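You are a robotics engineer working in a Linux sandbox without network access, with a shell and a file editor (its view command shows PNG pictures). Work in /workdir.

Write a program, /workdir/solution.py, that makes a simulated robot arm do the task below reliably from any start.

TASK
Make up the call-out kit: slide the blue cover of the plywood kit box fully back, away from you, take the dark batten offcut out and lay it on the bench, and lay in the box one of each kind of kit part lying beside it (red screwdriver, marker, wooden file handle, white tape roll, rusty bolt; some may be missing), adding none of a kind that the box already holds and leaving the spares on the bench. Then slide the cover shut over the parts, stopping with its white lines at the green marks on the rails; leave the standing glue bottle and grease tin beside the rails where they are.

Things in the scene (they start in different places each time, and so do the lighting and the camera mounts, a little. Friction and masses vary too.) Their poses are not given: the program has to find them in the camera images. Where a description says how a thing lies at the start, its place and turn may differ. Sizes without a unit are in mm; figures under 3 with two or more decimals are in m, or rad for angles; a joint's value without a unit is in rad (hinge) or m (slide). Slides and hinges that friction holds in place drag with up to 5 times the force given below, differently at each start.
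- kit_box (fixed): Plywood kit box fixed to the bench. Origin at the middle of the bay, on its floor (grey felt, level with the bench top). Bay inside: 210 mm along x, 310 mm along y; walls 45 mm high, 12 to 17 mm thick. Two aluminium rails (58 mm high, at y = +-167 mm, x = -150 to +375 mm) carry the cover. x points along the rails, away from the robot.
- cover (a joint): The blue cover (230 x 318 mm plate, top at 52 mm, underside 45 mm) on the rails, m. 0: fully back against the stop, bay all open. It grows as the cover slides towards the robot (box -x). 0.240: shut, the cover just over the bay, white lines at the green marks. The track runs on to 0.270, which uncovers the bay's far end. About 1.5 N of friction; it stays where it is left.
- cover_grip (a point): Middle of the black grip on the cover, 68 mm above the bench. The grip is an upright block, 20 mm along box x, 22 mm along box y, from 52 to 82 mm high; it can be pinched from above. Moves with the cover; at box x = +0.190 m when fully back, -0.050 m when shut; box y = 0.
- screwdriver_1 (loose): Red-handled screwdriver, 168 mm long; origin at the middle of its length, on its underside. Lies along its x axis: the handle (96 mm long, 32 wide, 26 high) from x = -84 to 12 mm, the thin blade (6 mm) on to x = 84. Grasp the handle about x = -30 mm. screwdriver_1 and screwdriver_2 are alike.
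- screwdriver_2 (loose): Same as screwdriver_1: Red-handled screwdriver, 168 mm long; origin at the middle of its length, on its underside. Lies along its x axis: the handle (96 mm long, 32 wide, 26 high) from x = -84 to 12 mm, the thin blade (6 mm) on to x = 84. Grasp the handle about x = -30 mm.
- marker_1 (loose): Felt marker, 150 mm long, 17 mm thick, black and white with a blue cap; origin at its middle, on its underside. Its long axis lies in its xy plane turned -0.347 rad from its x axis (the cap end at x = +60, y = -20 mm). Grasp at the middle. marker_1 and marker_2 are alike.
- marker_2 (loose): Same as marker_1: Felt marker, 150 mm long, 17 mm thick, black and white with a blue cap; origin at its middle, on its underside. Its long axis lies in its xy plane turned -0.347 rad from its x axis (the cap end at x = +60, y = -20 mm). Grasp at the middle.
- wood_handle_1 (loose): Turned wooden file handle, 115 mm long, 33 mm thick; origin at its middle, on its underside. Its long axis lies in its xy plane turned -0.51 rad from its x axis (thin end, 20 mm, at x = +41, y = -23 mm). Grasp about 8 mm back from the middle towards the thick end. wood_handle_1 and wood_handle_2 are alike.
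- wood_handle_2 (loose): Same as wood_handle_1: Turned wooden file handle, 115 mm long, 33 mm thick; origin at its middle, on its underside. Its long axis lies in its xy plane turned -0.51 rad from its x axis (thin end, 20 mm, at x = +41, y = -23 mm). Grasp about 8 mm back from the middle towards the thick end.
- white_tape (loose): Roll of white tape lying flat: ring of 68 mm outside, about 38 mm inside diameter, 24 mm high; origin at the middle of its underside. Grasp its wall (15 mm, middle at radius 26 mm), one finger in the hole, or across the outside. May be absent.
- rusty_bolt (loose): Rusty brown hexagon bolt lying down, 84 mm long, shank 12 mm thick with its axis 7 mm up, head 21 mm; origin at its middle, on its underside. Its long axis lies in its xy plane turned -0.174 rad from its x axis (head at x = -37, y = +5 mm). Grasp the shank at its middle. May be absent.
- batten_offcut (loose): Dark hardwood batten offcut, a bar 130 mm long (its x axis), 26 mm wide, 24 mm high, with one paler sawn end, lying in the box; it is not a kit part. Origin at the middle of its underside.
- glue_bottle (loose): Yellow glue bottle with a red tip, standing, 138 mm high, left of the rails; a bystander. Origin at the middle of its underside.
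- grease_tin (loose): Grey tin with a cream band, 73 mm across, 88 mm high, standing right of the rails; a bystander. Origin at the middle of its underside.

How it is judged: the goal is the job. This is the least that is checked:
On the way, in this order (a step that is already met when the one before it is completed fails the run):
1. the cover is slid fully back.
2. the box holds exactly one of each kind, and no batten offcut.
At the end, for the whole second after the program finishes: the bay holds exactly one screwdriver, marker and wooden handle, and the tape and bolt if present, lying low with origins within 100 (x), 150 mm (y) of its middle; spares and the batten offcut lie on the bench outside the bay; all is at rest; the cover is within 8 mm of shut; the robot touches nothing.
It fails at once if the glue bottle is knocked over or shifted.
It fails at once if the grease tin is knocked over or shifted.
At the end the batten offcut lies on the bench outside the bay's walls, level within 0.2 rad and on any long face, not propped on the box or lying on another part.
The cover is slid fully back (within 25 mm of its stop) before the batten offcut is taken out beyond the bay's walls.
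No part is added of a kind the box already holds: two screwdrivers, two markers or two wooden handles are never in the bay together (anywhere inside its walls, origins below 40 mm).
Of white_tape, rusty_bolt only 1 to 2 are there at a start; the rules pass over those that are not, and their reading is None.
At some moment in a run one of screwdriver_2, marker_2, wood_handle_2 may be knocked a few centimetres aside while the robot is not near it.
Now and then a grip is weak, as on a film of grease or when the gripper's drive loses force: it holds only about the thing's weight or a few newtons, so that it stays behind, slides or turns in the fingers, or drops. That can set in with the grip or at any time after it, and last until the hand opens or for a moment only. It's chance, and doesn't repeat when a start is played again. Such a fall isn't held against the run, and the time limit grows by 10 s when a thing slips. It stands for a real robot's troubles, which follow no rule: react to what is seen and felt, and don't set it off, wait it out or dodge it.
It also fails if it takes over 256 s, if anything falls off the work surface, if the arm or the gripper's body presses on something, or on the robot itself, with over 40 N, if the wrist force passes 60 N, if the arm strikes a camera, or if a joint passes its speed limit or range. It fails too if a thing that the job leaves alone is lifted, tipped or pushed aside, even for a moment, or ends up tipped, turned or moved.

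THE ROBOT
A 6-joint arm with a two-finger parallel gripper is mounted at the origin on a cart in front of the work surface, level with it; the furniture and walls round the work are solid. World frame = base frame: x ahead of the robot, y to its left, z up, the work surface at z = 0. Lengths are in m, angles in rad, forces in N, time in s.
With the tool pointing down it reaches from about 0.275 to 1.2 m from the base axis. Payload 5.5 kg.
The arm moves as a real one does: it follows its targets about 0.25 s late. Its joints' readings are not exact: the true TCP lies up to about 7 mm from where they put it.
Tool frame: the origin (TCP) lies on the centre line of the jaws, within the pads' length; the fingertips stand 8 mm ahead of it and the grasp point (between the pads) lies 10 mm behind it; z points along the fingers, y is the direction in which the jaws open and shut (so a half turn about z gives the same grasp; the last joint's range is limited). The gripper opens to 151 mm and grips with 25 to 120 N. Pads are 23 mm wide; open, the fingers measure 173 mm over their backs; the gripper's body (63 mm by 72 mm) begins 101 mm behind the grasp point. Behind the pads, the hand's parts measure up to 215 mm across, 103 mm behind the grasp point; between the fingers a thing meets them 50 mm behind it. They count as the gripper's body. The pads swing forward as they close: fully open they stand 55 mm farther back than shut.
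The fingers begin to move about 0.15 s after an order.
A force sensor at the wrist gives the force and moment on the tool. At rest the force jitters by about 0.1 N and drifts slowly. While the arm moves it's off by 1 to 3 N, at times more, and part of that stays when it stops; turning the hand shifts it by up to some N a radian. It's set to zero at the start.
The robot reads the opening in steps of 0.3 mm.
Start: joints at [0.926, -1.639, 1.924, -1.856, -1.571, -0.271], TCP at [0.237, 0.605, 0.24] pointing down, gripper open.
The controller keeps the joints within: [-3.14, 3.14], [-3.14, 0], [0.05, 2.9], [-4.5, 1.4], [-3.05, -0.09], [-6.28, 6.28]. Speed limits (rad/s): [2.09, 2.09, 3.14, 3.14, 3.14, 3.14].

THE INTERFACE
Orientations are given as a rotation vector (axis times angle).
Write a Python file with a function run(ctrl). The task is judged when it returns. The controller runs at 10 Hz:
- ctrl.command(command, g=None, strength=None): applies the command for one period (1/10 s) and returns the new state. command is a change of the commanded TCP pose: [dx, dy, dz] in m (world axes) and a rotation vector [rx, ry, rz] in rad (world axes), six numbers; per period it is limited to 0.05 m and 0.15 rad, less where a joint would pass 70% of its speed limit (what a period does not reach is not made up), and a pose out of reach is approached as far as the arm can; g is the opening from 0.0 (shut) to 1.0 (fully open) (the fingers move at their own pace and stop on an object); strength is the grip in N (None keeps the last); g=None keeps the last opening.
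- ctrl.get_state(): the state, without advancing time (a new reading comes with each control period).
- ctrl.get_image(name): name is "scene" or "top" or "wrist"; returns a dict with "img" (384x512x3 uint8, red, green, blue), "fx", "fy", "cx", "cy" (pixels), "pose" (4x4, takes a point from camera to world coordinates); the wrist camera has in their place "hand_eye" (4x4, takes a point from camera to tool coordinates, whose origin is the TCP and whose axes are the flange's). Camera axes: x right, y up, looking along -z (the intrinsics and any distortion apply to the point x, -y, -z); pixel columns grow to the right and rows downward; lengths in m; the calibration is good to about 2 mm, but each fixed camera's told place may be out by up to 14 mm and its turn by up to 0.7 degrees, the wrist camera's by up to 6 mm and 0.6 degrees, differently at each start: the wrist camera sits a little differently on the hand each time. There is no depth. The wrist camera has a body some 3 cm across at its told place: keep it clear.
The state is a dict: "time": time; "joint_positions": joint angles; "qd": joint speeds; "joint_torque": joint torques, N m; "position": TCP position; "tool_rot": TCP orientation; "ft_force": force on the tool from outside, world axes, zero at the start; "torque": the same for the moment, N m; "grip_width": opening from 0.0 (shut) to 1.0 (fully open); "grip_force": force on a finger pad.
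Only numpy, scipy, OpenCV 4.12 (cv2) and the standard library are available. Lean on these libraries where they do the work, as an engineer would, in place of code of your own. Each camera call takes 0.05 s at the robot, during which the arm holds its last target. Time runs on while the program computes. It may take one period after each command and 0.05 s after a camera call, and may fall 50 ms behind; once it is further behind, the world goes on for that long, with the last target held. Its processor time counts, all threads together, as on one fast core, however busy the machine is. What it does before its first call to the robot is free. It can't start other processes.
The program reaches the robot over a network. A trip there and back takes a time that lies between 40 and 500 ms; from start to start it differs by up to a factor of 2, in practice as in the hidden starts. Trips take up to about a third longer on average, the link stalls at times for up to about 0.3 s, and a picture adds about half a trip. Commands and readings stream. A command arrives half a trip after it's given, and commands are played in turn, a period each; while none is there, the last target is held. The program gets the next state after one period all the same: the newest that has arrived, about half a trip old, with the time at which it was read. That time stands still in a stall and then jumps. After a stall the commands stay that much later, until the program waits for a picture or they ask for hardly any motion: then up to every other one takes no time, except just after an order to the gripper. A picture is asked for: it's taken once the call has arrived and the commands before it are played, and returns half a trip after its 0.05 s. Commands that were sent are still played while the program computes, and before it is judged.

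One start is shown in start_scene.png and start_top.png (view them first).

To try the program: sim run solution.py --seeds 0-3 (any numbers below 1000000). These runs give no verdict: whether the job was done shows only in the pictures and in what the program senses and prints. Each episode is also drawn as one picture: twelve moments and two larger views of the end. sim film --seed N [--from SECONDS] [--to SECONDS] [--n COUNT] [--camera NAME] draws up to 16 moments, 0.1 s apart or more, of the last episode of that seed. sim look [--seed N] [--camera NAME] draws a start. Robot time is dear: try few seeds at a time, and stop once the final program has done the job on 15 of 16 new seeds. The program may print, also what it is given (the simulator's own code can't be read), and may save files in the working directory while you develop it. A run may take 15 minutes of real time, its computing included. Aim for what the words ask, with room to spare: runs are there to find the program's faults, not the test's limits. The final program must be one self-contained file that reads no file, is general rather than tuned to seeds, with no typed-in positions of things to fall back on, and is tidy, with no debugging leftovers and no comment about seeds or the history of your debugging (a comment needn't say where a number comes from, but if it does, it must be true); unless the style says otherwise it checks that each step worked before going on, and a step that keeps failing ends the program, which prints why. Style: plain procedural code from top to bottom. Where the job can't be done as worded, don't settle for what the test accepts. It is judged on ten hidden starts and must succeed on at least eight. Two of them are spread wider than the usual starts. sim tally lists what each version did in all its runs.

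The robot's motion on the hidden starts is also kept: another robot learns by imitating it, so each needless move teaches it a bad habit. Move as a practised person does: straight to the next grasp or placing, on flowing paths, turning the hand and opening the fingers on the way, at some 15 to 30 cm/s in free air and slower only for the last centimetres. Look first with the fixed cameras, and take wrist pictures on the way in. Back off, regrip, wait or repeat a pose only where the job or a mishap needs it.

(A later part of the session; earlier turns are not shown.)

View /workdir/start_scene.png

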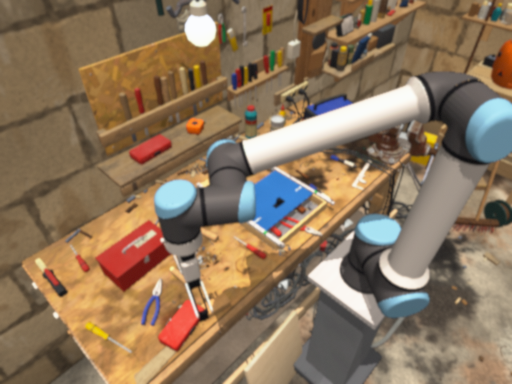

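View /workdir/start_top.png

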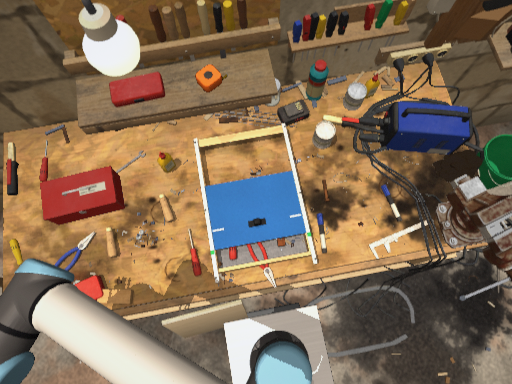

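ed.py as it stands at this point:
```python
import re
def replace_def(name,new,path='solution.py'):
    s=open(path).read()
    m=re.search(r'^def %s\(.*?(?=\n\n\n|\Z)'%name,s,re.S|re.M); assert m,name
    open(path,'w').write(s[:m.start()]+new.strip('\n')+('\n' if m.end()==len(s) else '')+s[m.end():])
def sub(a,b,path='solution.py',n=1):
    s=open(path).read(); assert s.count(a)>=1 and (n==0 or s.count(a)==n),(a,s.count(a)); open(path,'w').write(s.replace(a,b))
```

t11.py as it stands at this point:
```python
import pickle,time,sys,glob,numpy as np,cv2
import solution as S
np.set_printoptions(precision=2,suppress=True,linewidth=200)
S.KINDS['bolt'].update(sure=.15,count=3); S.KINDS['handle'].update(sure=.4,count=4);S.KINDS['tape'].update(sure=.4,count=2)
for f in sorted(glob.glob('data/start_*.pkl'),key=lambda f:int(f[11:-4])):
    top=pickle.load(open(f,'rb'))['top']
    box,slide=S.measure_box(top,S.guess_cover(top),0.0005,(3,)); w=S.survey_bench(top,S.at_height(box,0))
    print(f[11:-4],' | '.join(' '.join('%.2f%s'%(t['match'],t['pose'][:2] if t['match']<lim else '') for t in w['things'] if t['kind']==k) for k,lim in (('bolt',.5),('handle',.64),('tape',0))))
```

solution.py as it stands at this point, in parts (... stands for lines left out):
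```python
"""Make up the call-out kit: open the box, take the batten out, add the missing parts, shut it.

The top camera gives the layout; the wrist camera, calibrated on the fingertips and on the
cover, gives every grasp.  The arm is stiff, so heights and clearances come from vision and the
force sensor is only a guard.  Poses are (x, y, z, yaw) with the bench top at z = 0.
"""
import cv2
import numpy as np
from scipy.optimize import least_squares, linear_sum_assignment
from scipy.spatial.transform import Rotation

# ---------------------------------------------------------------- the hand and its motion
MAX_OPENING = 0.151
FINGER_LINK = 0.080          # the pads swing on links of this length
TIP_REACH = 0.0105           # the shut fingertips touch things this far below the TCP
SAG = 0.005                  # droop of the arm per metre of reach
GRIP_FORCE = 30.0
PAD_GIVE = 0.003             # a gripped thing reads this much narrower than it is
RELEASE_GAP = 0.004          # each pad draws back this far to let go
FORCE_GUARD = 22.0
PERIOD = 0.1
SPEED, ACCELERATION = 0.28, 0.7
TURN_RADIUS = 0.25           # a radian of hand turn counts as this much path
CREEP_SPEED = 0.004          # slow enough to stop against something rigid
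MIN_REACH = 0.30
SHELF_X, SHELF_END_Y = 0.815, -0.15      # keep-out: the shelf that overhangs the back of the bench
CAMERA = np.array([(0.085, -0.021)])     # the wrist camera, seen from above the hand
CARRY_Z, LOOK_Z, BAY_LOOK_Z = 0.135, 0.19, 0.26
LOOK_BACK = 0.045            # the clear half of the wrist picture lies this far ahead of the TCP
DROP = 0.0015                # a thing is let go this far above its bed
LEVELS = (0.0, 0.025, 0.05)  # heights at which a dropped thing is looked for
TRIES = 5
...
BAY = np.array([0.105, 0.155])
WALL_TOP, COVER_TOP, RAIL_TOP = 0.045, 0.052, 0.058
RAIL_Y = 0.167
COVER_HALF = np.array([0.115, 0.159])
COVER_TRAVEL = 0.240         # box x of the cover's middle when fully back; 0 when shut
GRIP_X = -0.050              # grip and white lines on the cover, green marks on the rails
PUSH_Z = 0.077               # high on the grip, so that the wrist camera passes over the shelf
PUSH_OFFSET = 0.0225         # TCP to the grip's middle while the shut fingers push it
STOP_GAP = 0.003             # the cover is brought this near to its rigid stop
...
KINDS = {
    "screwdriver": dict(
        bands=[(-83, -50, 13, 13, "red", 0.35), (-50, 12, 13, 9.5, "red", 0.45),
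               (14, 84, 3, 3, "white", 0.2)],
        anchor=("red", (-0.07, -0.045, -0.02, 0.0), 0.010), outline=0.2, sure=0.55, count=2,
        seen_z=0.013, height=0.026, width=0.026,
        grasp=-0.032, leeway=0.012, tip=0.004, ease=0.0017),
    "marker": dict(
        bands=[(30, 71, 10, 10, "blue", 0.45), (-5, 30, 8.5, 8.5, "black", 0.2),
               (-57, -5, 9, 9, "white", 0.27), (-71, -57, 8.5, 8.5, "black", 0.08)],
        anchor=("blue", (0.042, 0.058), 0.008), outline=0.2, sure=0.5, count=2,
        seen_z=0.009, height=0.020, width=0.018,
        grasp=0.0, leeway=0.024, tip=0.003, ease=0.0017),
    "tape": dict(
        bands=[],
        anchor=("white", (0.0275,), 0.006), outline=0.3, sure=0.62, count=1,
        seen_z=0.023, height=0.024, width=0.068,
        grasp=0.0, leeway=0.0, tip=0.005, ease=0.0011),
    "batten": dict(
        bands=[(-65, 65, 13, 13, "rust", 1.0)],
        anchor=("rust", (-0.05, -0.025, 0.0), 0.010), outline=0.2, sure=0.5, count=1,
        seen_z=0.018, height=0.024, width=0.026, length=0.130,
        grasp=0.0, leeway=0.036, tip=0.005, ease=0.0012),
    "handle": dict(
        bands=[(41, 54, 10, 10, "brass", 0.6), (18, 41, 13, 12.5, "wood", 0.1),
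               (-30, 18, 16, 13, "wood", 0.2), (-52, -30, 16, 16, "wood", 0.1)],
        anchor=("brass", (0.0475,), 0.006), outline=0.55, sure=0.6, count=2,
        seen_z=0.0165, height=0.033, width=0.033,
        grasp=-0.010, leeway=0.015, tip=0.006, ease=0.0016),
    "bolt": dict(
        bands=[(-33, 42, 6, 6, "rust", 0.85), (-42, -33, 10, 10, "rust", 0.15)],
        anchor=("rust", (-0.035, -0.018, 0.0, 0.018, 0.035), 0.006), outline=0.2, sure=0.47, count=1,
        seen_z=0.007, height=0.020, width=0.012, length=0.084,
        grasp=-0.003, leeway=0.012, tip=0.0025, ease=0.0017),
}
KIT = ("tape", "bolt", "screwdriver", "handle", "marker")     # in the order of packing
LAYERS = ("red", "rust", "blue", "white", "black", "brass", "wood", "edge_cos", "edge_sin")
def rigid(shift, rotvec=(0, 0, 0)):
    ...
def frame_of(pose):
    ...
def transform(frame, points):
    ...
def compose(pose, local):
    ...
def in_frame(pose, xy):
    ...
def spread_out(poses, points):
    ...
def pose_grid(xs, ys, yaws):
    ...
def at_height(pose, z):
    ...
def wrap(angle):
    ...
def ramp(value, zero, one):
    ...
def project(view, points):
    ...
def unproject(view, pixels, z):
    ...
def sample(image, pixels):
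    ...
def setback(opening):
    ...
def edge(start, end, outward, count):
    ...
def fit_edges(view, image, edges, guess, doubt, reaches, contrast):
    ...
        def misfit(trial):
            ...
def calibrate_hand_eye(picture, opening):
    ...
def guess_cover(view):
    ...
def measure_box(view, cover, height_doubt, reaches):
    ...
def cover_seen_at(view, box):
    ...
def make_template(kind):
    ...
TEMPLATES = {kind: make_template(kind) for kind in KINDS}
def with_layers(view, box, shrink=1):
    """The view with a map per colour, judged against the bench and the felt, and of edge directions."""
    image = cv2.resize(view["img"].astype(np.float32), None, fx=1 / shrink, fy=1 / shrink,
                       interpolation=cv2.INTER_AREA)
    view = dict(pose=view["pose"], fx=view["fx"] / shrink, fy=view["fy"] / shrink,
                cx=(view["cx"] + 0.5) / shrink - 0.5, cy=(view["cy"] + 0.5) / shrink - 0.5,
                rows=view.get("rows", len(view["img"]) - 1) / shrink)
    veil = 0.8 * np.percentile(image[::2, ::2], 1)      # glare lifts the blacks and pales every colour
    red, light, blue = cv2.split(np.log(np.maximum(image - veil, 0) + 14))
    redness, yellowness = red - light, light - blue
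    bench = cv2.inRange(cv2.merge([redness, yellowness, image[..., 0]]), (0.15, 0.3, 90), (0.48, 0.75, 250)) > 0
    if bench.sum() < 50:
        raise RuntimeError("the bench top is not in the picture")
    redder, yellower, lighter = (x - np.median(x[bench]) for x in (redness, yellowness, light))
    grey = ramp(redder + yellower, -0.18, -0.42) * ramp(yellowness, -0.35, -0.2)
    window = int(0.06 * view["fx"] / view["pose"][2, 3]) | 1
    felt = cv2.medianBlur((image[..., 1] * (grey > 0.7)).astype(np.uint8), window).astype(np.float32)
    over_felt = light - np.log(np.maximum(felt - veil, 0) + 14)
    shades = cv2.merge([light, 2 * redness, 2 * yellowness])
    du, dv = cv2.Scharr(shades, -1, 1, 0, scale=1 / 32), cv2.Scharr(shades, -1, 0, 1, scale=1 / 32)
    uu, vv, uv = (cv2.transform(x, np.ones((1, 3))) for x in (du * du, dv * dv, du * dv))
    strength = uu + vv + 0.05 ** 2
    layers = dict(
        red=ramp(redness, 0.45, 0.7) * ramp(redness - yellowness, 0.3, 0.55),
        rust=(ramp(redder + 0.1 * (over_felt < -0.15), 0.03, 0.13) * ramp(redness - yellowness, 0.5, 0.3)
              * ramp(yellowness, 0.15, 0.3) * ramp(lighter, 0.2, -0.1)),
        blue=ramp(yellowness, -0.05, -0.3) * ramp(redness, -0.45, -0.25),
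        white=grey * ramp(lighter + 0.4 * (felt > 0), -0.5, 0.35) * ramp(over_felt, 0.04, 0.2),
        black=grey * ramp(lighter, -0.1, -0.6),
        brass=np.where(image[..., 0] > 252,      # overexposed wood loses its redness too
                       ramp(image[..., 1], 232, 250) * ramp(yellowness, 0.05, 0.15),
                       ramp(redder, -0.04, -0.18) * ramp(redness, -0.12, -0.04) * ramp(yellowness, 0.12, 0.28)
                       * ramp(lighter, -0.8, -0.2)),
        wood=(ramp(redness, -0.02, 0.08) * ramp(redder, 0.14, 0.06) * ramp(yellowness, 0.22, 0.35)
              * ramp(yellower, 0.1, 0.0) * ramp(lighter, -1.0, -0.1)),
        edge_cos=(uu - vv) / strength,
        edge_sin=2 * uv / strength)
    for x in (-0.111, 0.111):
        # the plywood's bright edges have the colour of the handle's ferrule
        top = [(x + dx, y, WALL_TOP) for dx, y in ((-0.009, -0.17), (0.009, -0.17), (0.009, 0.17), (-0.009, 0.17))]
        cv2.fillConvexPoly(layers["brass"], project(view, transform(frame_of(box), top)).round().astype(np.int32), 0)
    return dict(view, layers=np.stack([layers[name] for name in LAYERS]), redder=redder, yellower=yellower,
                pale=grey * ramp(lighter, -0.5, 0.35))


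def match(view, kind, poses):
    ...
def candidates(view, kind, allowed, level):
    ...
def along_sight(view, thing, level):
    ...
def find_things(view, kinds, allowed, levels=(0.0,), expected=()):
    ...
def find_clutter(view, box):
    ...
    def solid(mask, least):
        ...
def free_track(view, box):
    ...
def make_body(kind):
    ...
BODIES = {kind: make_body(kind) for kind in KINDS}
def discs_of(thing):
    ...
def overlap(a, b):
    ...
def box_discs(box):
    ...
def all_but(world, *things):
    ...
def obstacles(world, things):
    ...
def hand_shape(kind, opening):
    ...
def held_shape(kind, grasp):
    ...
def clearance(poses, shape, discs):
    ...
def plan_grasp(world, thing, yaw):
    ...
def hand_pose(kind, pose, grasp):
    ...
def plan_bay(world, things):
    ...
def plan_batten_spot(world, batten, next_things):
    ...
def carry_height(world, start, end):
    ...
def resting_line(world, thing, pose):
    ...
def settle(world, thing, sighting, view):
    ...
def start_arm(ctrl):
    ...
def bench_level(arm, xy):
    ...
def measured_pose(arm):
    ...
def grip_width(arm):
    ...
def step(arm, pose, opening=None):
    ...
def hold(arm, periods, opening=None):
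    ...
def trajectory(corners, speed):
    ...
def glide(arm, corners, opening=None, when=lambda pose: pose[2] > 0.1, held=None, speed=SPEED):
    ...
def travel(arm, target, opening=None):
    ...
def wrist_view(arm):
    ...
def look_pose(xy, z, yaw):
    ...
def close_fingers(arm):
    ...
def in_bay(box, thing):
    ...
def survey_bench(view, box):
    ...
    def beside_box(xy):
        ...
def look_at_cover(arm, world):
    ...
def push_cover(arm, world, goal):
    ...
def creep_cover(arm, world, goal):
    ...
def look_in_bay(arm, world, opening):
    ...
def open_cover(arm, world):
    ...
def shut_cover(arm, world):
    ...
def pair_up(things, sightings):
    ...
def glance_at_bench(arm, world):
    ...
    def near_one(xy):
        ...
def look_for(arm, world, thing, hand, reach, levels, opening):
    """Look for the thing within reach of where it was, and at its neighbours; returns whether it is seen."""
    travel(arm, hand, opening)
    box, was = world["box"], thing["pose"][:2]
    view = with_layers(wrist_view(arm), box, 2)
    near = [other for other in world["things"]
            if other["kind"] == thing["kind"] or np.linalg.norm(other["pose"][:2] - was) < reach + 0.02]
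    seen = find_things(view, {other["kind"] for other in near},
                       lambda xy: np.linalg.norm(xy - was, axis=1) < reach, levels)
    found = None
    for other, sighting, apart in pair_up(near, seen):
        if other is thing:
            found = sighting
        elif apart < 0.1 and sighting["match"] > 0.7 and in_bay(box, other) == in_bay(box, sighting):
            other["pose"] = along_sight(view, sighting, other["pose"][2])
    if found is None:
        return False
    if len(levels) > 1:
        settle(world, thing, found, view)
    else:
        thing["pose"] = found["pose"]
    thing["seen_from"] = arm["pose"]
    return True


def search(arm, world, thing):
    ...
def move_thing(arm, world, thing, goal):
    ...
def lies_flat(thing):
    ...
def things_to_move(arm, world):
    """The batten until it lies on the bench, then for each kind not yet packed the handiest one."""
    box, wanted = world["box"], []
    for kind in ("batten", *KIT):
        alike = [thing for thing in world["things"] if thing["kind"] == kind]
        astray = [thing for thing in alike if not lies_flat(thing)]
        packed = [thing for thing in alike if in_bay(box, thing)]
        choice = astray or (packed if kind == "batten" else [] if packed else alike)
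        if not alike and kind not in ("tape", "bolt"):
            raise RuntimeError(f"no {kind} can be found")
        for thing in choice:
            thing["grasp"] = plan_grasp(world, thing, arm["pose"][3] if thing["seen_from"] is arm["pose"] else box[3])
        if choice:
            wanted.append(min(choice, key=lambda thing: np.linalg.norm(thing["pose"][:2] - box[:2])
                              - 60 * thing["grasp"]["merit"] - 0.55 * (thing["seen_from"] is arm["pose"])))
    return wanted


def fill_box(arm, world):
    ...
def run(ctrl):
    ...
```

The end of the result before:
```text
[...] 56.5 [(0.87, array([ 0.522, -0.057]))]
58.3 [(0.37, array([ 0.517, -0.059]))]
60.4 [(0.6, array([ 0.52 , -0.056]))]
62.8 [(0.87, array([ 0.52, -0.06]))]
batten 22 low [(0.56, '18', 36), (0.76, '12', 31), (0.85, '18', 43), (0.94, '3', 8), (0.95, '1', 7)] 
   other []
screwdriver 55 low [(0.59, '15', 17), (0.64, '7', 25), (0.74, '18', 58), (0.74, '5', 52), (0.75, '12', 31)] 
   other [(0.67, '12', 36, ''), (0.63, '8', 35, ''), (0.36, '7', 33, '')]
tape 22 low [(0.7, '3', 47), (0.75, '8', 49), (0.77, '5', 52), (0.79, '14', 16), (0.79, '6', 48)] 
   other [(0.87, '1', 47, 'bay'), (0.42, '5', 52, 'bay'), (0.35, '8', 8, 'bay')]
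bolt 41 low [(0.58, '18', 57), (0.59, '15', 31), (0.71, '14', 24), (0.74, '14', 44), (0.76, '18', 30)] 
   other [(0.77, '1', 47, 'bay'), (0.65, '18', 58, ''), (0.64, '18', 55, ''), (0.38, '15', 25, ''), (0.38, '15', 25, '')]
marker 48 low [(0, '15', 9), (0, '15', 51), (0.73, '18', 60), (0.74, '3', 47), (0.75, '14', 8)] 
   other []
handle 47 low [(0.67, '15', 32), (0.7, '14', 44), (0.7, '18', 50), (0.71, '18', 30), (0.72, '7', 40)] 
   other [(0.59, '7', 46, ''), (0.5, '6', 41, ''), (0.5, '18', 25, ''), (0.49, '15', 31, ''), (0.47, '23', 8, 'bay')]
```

```bash
cd /workdir && python3 - <<'EOF'
from ed import *
sub('''    seen = find_things(view, {other["kind"] for other in near},
                       lambda xy: np.linalg.norm(xy - was, axis=1) < reach, levels)
    found = None
    for other, sighting, apart in pair_up(near, seen):
''','''
    def possible(xy):
        in_wall = np.abs(np.abs(in_frame(box, xy)[:, 1]) - (BAY[1] + RAIL_Y) / 2) < 0.011
        return (np.linalg.norm(xy - was, axis=1) < reach) & (~in_wall | (len(levels) > 1))

    found = None
    seen = find_things(view, {other["kind"] for other in near}, possible, levels)
    for other, sighting, apart in pair_up(near, seen):
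''')
sub('''        top = [(x + dx, y, WALL_TOP) for dx, y in ((-0.009, -0.17), (0.009, -0.17), (0.009, 0.17), (-0.009, 0.17))]
        cv2.fillConvexPoly(layers["brass"], project(view, transform(frame_of(box), top)).round().astype(np.int32), 0)
''','''        top = [(x + 0.009 * i, 0.17 * j, WALL_TOP) for i, j in ((-1, -1), (1, -1), (1, 1), (-1, 1))]
        corners = project(view, transform(frame_of(box), top))
        cv2.fillConvexPoly(layers["brass"], corners.round().astype(np.int32), 0)
''')
sub('''            thing["grasp"] = plan_grasp(world, thing, arm["pose"][3] if thing["seen_from"] is arm["pose"] else box[3])
''','''            yaw = arm["pose"][3] if thing["seen_from"] is arm["pose"] else box[3]
            thing["grasp"] = plan_grasp(world, thing, yaw)
''')
sub('''force sensor is only a guard.  Poses are (x, y, z, yaw) with the bench top at z = 0.
''','''force sensor is only a guard.  Poses are (x, y, z, yaw) with the bench top at z = 0.

A loose thing is a dict: its kind, pose, slope, how well it matched, the hand pose it was last
seen from and the grasp planned for it.  world["things"] lists them in the order they were laid down.
''')
EOF
python3 t11.py | cut -c1-140; python3 -m pyflakes solution.py 2>&1 | head; grep -n "def " solution.py | wc -l; sim run solution.py --seeds 100-103
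```

```text
0 0.84 0.29[0.5  0.39] | 0.87 0.76 0.41[ 0.48 -0.19] 0.40[0.68 0.29] | 0.51
1 0.77 0.31[0.39 0.64] 0.24[0.56 0.37] | 0.77 0.76 0.50[ 0.56 -0.49] 0.46[0.71 0.35] | 0.85 0.49
2 0.80 0.31[0.47 0.39] 0.27[ 0.37 -0.37] | 0.75 0.72 0.42[ 0.57 -0.52] | 0.54 0.42
3 0.85 | 0.74 0.43[0.75 0.3 ] 0.43[0.45 0.34] | 0.87 0.55
4 0.20[ 0.37 -0.28] | 0.73 0.66 0.40[0.61 0.31] | 0.95 0.53
5 0.81 0.23[ 0.38 -0.29] | 0.82 0.74 0.44[0.62 0.31] 0.42[0.75 0.27] | 0.93
6 0.65 | 0.79 0.69 0.52[ 0.62 -0.3 ] 0.45[0.68 0.36] | 0.87 0.53
7 0.81 0.25[0.35 0.31] | 0.84 0.77 0.49[0.76 0.35] 0.45[ 0.45 -0.21] | 0.52 0.48
8 0.85 | 0.76 0.45[0.5  0.59] 0.43[0.71 0.36] 0.43[ 0.39 -0.41] | 0.85 0.51
9 0.85 0.31[ 0.4  -0.37] | 0.77 0.74 0.50[ 0.4 -0.3] | 0.88 0.53
10 0.80 | 0.68 0.46[ 0.3  -0.59] 0.43[0.5 0.6] 0.41[ 0.54 -0.53] | 0.51 0.49
11 0.80 0.23[ 0.35 -0.6 ] 0.21[ 0.65 -0.35] | 0.77 0.69 0.44[0.74 0.36] | 0.91 0.48
12 0.85 0.26[0.44 0.37] | 0.82 0.72 0.43[0.7  0.31] 0.41[0.48 0.48] | 0.50
13 0.23[ 0.4  -0.49] 0.18[ 0.5  -0.48] 0.18[0.36 0.5 ] | 0.80 0.75 | 0.87 0.51
14 0.83 0.29[0.45 0.4 ] 0.26[0.58 0.36] | 0.82 0.77 | 0.92 0.52
15 0.80 0.26[0.46 0.4 ] | 0.82 0.77 0.43[0.75 0.23] | 0.88 0.52
16 0.23[0.58 0.35] 0.22[0.55 0.34] 0.21[0.58 0.32] | 0.73 0.42[ 0.65 -0.35] 0.40[0.47 0.46] | 0.91
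17 0.82 | 0.82 0.46[0.48 0.6 ] 0.44[0.73 0.27] 0.40[0.46 0.48] | 0.51
18 0.83 0.23[0.5  0.36] 0.22[0.37 0.33] | 0.71 0.69 0.50[0.63 0.2 ] 0.48[ 0.3  -0.58] | 0.88 0.51
19 0.82 0.24[ 0.72 -0.18] 0.21[ 0.42 -0.32] | 0.74 0.72 0.42[0.48 0.49] | 0.52 0.51
20 0.32[0.43 0.4 ] 0.30[0.44 0.37] 0.27[0.34 0.26] | 0.78 0.44[ 0.51 -0.21] 0.42[0.73 0.26] | 0.91 0.54
21 0.73 0.39[ 0.4  -0.36] | 0.82 0.43[0.49 0.49] 0.43[0.61 0.3 ] 0.42[0.72 0.37] | 0.87 0.53
22 0.81 | 0.77 0.75 0.49[0.76 0.34] | 0.94 0.54
23 0.79 0.26[ 0.4  -0.37] 0.23[0.36 0.48] | 0.83 0.76 0.44[ 0.3 -0.6] 0.41[0.5  0.59] | 0.93 0.53
78
seed 100: ran (50.52 s, 0.44 s of it while the program computed)
  peaks (forces smoothed over 0.04 s; joint_speed as a share of its limit): {'wrist_N': 14.69, 'joint_speed': 0.3}
  printed:
    The kit is made up and the cover is shut.
seed 101: ran (43.66 s, 0.54 s of it while the program computed)
  peaks (forces smoothed over 0.04 s; joint_speed as a share of its limit): {'wrist_N': 17.36, 'joint_speed': 0.29}
  printed:
    The kit is made up and the cover is shut.
seed 102: ran (43.11 s, 0.62 s of it while the program computed)
  peaks (forces smoothed over 0.04 s; joint_speed as a share of its limit): {'wrist_N': 11.64, 'joint_speed': 0.29}
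  printed:
    The kit is made up and the cover is shut.
seed 103: ran (47.6 s, 0.32 s of it while the program computed)
  peaks (forces smoothed over 0.04 s; joint_speed as a share of its limit): {'wrist_N': 11.11, 'joint_speed': 0.31}
  printed:
    The handle slipped or was missed; looking for it.
    The kit is made up and the cover is shut.
seed 100 drawn, picture: /workdir/pics/film_65_100.png
seed 101 drawn, picture: /workdir/pics/film_65_101.png
seed 102 drawn, picture: /workdir/pics/film_65_102.png
seed 103 drawn, picture: /workdir/pics/film_65_103.png
4 run
```

View /workdir/pics/film_65_103.png

```bash
cd /workdir && time sim film --seed 100 --from 44 --to 50.4 --n 4 --camera top; python3 -c "
import cv2,glob,os
f=max(glob.glob('pics/*.png'),key=os.path.getmtime);print(f,cv2.imread(f).shape)"
```

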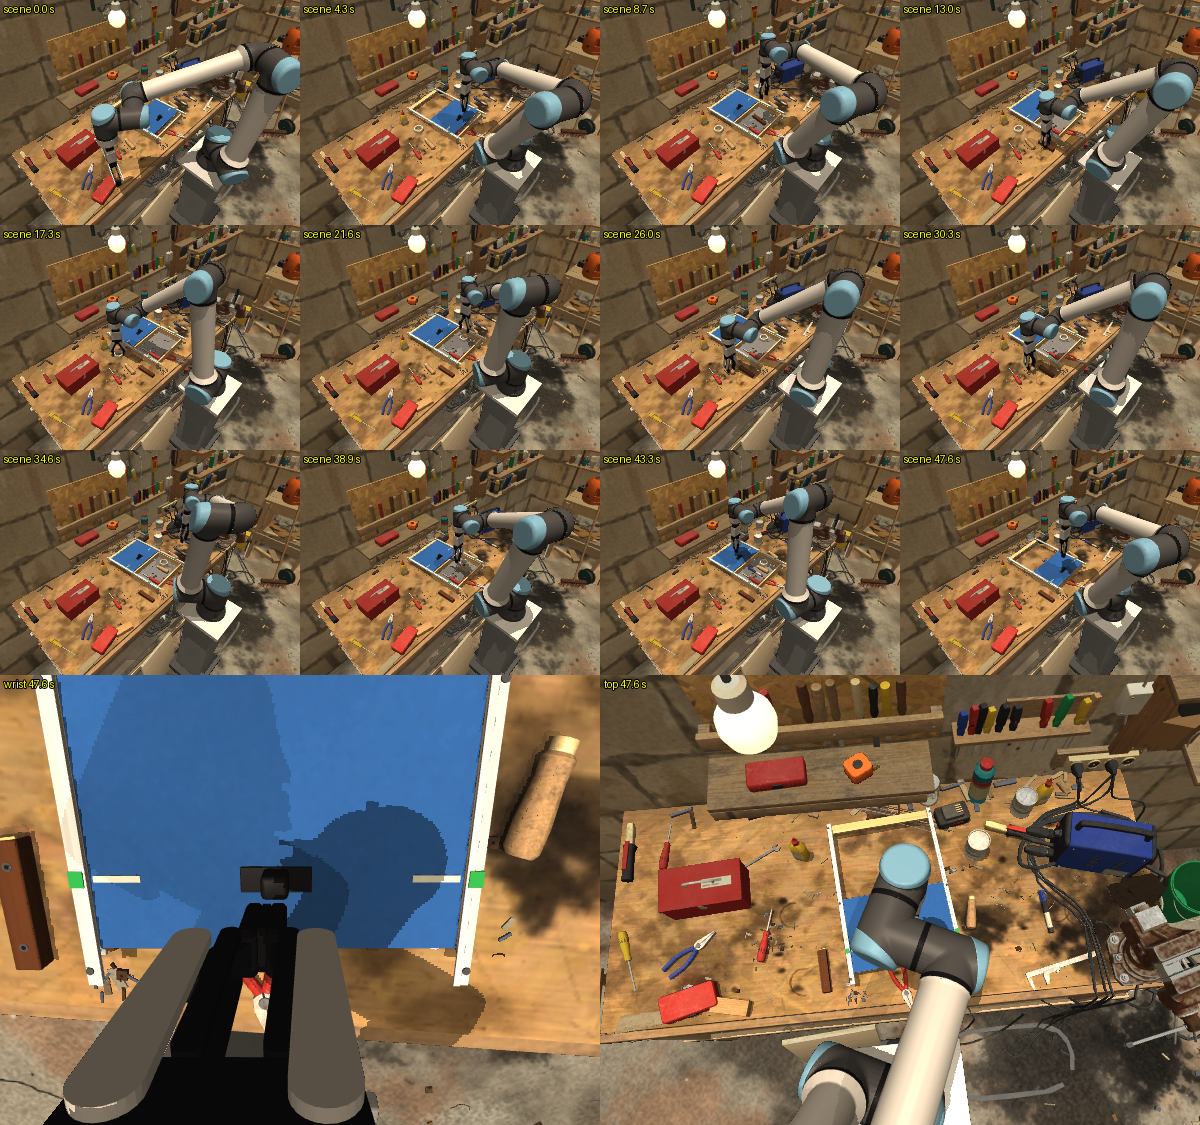

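```text
picture: /workdir/pics/part_2_100.png
pics/part_2_100.png (900, 1200, 3)

real	0m5.320s
user	0m0.068s
sys	0m0.016s
```

```bash
cd /workdir && cat > chk.py <<'EOF'
import sys,subprocess,cv2,glob,os,numpy as np
def film(seed,a,b,n,cam):
    o=subprocess.run(f'sim film --seed {seed} --from {a} --to {b} --n {n} --camera {cam}',shell=True,capture_output=True,text=True).stdout
    return cv2.imread(o.split('picture: ')[1].strip())
rows=[]
for arg in sys.argv[1:]:
    seed,T=arg.split(':'); T=float(T)
    end=cv2.imread(max(glob.glob(f'pics/film_*_{seed}.png'),key=os.path.getmtime))[675:]
    st=film(seed,0,0.1,1,'top'); bay=film(seed,round(T-5.1,1),round(T-5.0,1),1,'wrist')
    f=lambda im:cv2.resize(im[:450,:600] if im.shape[1]==1200 and im.shape[0]==450 else im,(600,450),interpolation=cv2.INTER_AREA)
    crop=lambda im:cv2.resize(im[120:370,110:510],(576,360),interpolation=cv2.INTER_CUBIC)
    r=np.hstack([crop(f(st)),cv2.resize(f(bay),(480,360)),cv2.resize(end[:,:600],(400,360)),crop(end[:,600:])]); cv2.putText(r,seed,(5,25),0,.9,(0,255,255),2); rows.append(r)
cv2.imwrite('a.png',np.vstack(rows))
EOF
python3 chk.py 100:50.5 101:43.7 102:43.1 103:47.6
```

View /workdir/a.png

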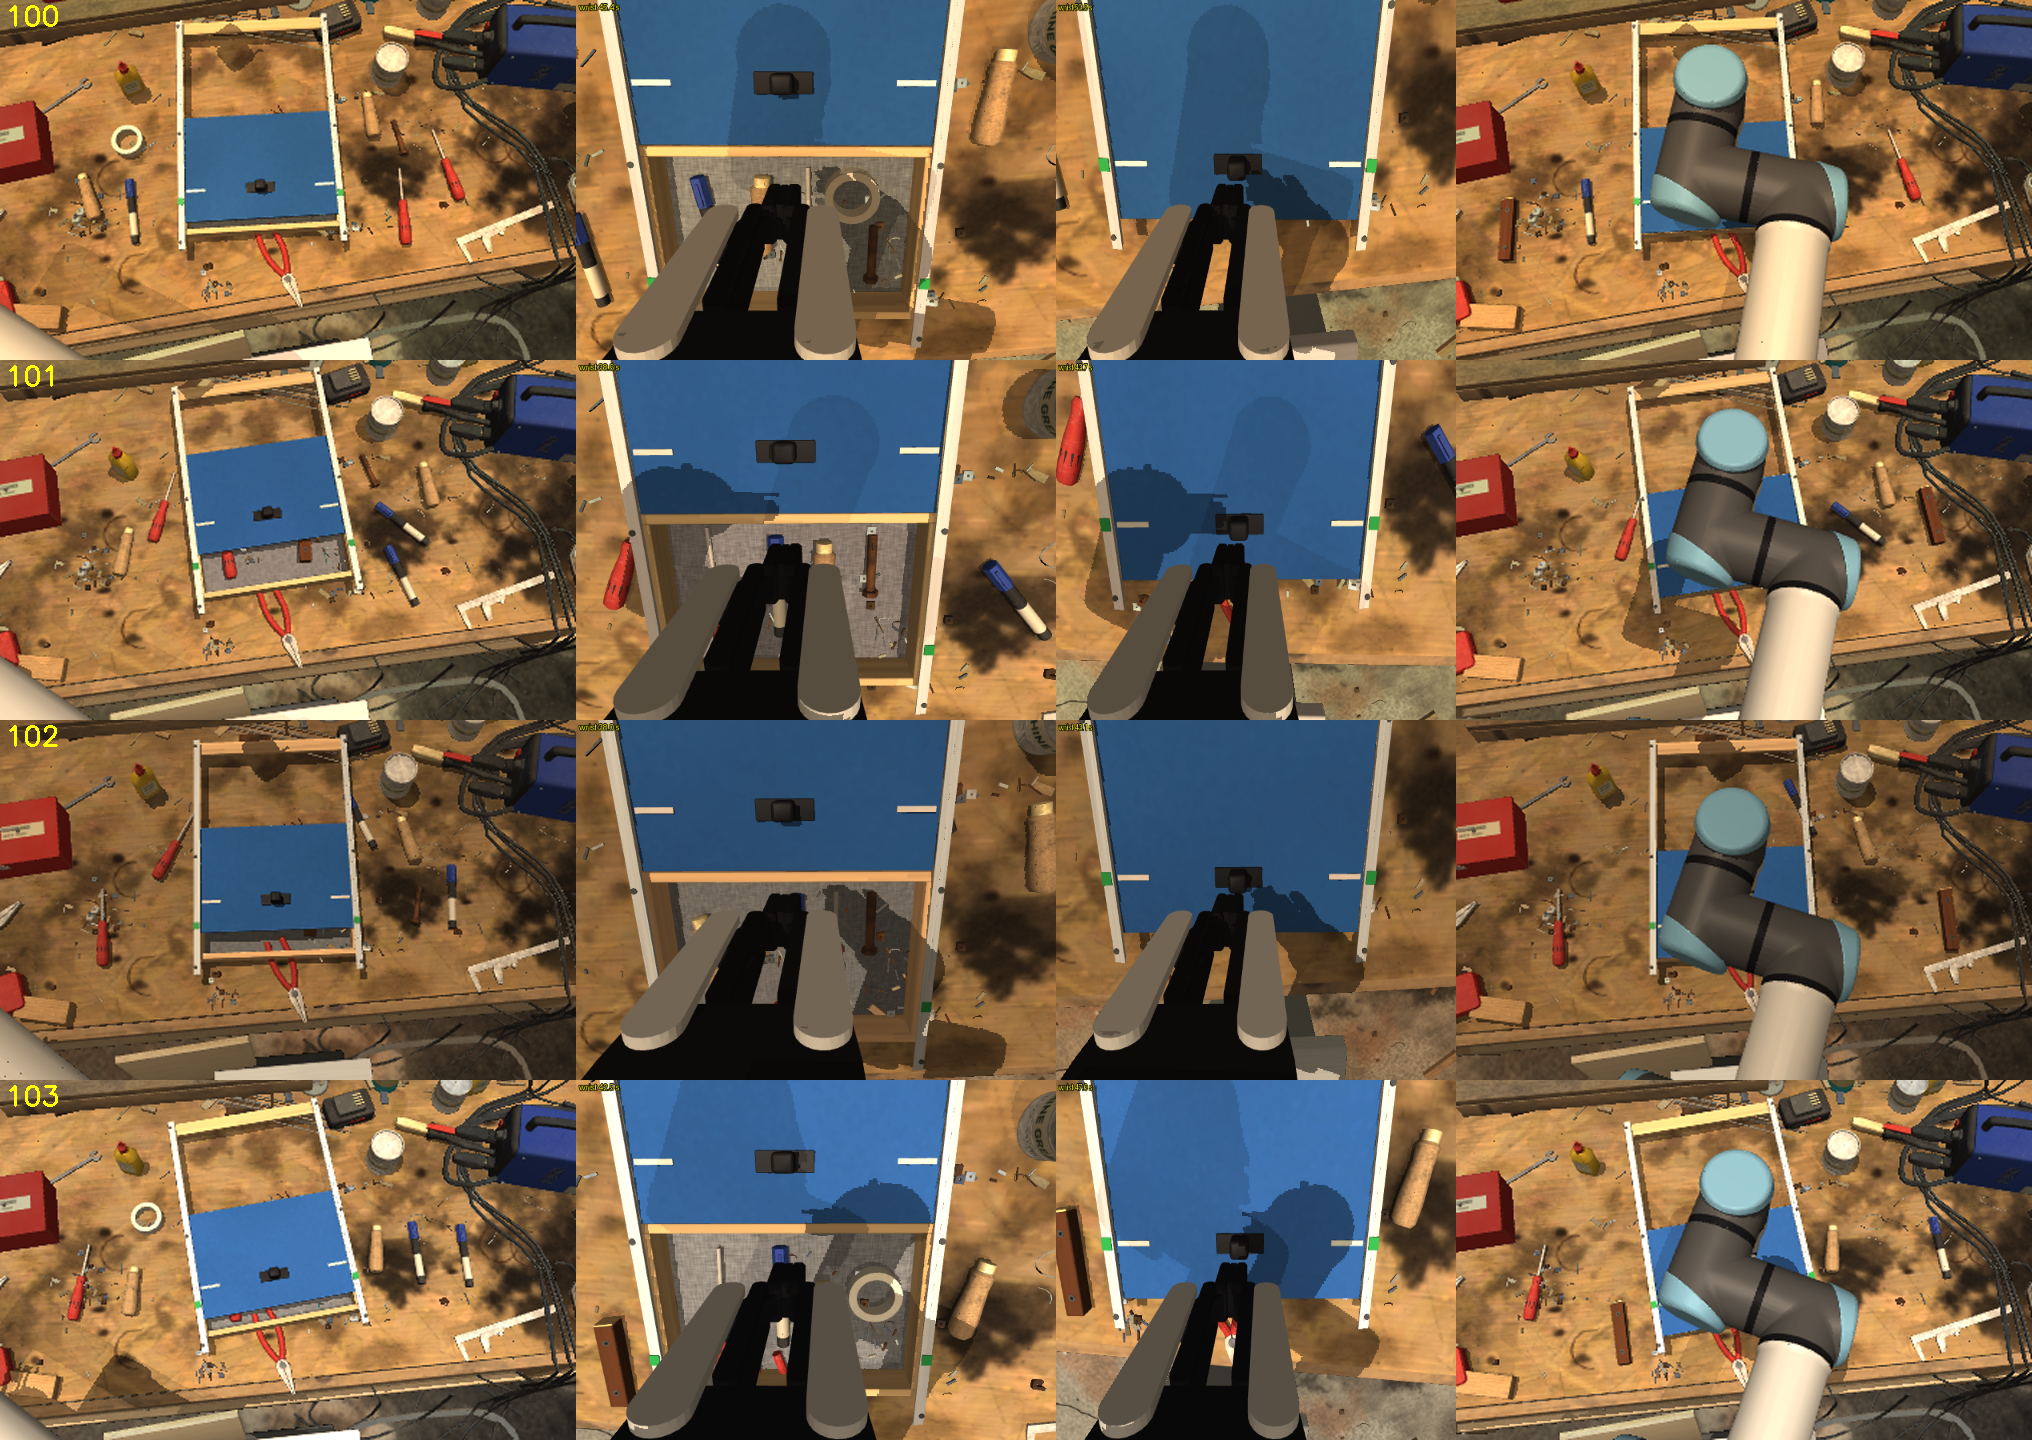

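```bash
cd /workdir && sed -i 's/T-5.1,1/T-5.8,1/; s/T-5.0,1/T-5.7,1/' chk.py && sim run solution.py --seeds 104-107 | tee f2.log | grep -v drawn && python3 chk.py 102:43.1 $(grep -oP 'seed \d+: ran \([\d.]+' f2.log | sed -E 's/seed ([0-9]+): ran \(/\1:/')
```

View /workdir/a.png

```text
seed 104: ran (42.19 s, 0.65 s of it while the program computed)
  peaks (forces smoothed over 0.04 s; joint_speed as a share of its limit): {'wrist_N': 10.02, 'joint_speed': 0.28}
  printed:
    The kit is made up and the cover is shut.
seed 105: ran (54.8 s, 0.95 s of it while the program computed)
  peaks (forces smoothed over 0.04 s; joint_speed as a share of its limit): {'wrist_N': 13.16, 'joint_speed': 0.38}
  printed:
    The marker slipped or was missed; looking for it.
    The kit is made up and the cover is shut.
seed 106: ran (49.4 s, 0.66 s of it while the program computed)
  peaks (forces smoothed over 0.04 s; joint_speed as a share of its limit): {'wrist_N': 14.45, 'joint_speed': 0.31}
  printed:
    The kit is made up and the cover is shut.
seed 107: ran (44.43 s, 0.56 s of it while the program computed)
  peaks (forces smoothed over 0.04 s; joint_speed as a share of its limit): {'wrist_N': 14.68, 'joint_speed': 0.3}
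  printed:
    The kit is made up and the cover is shut.
4 run
```

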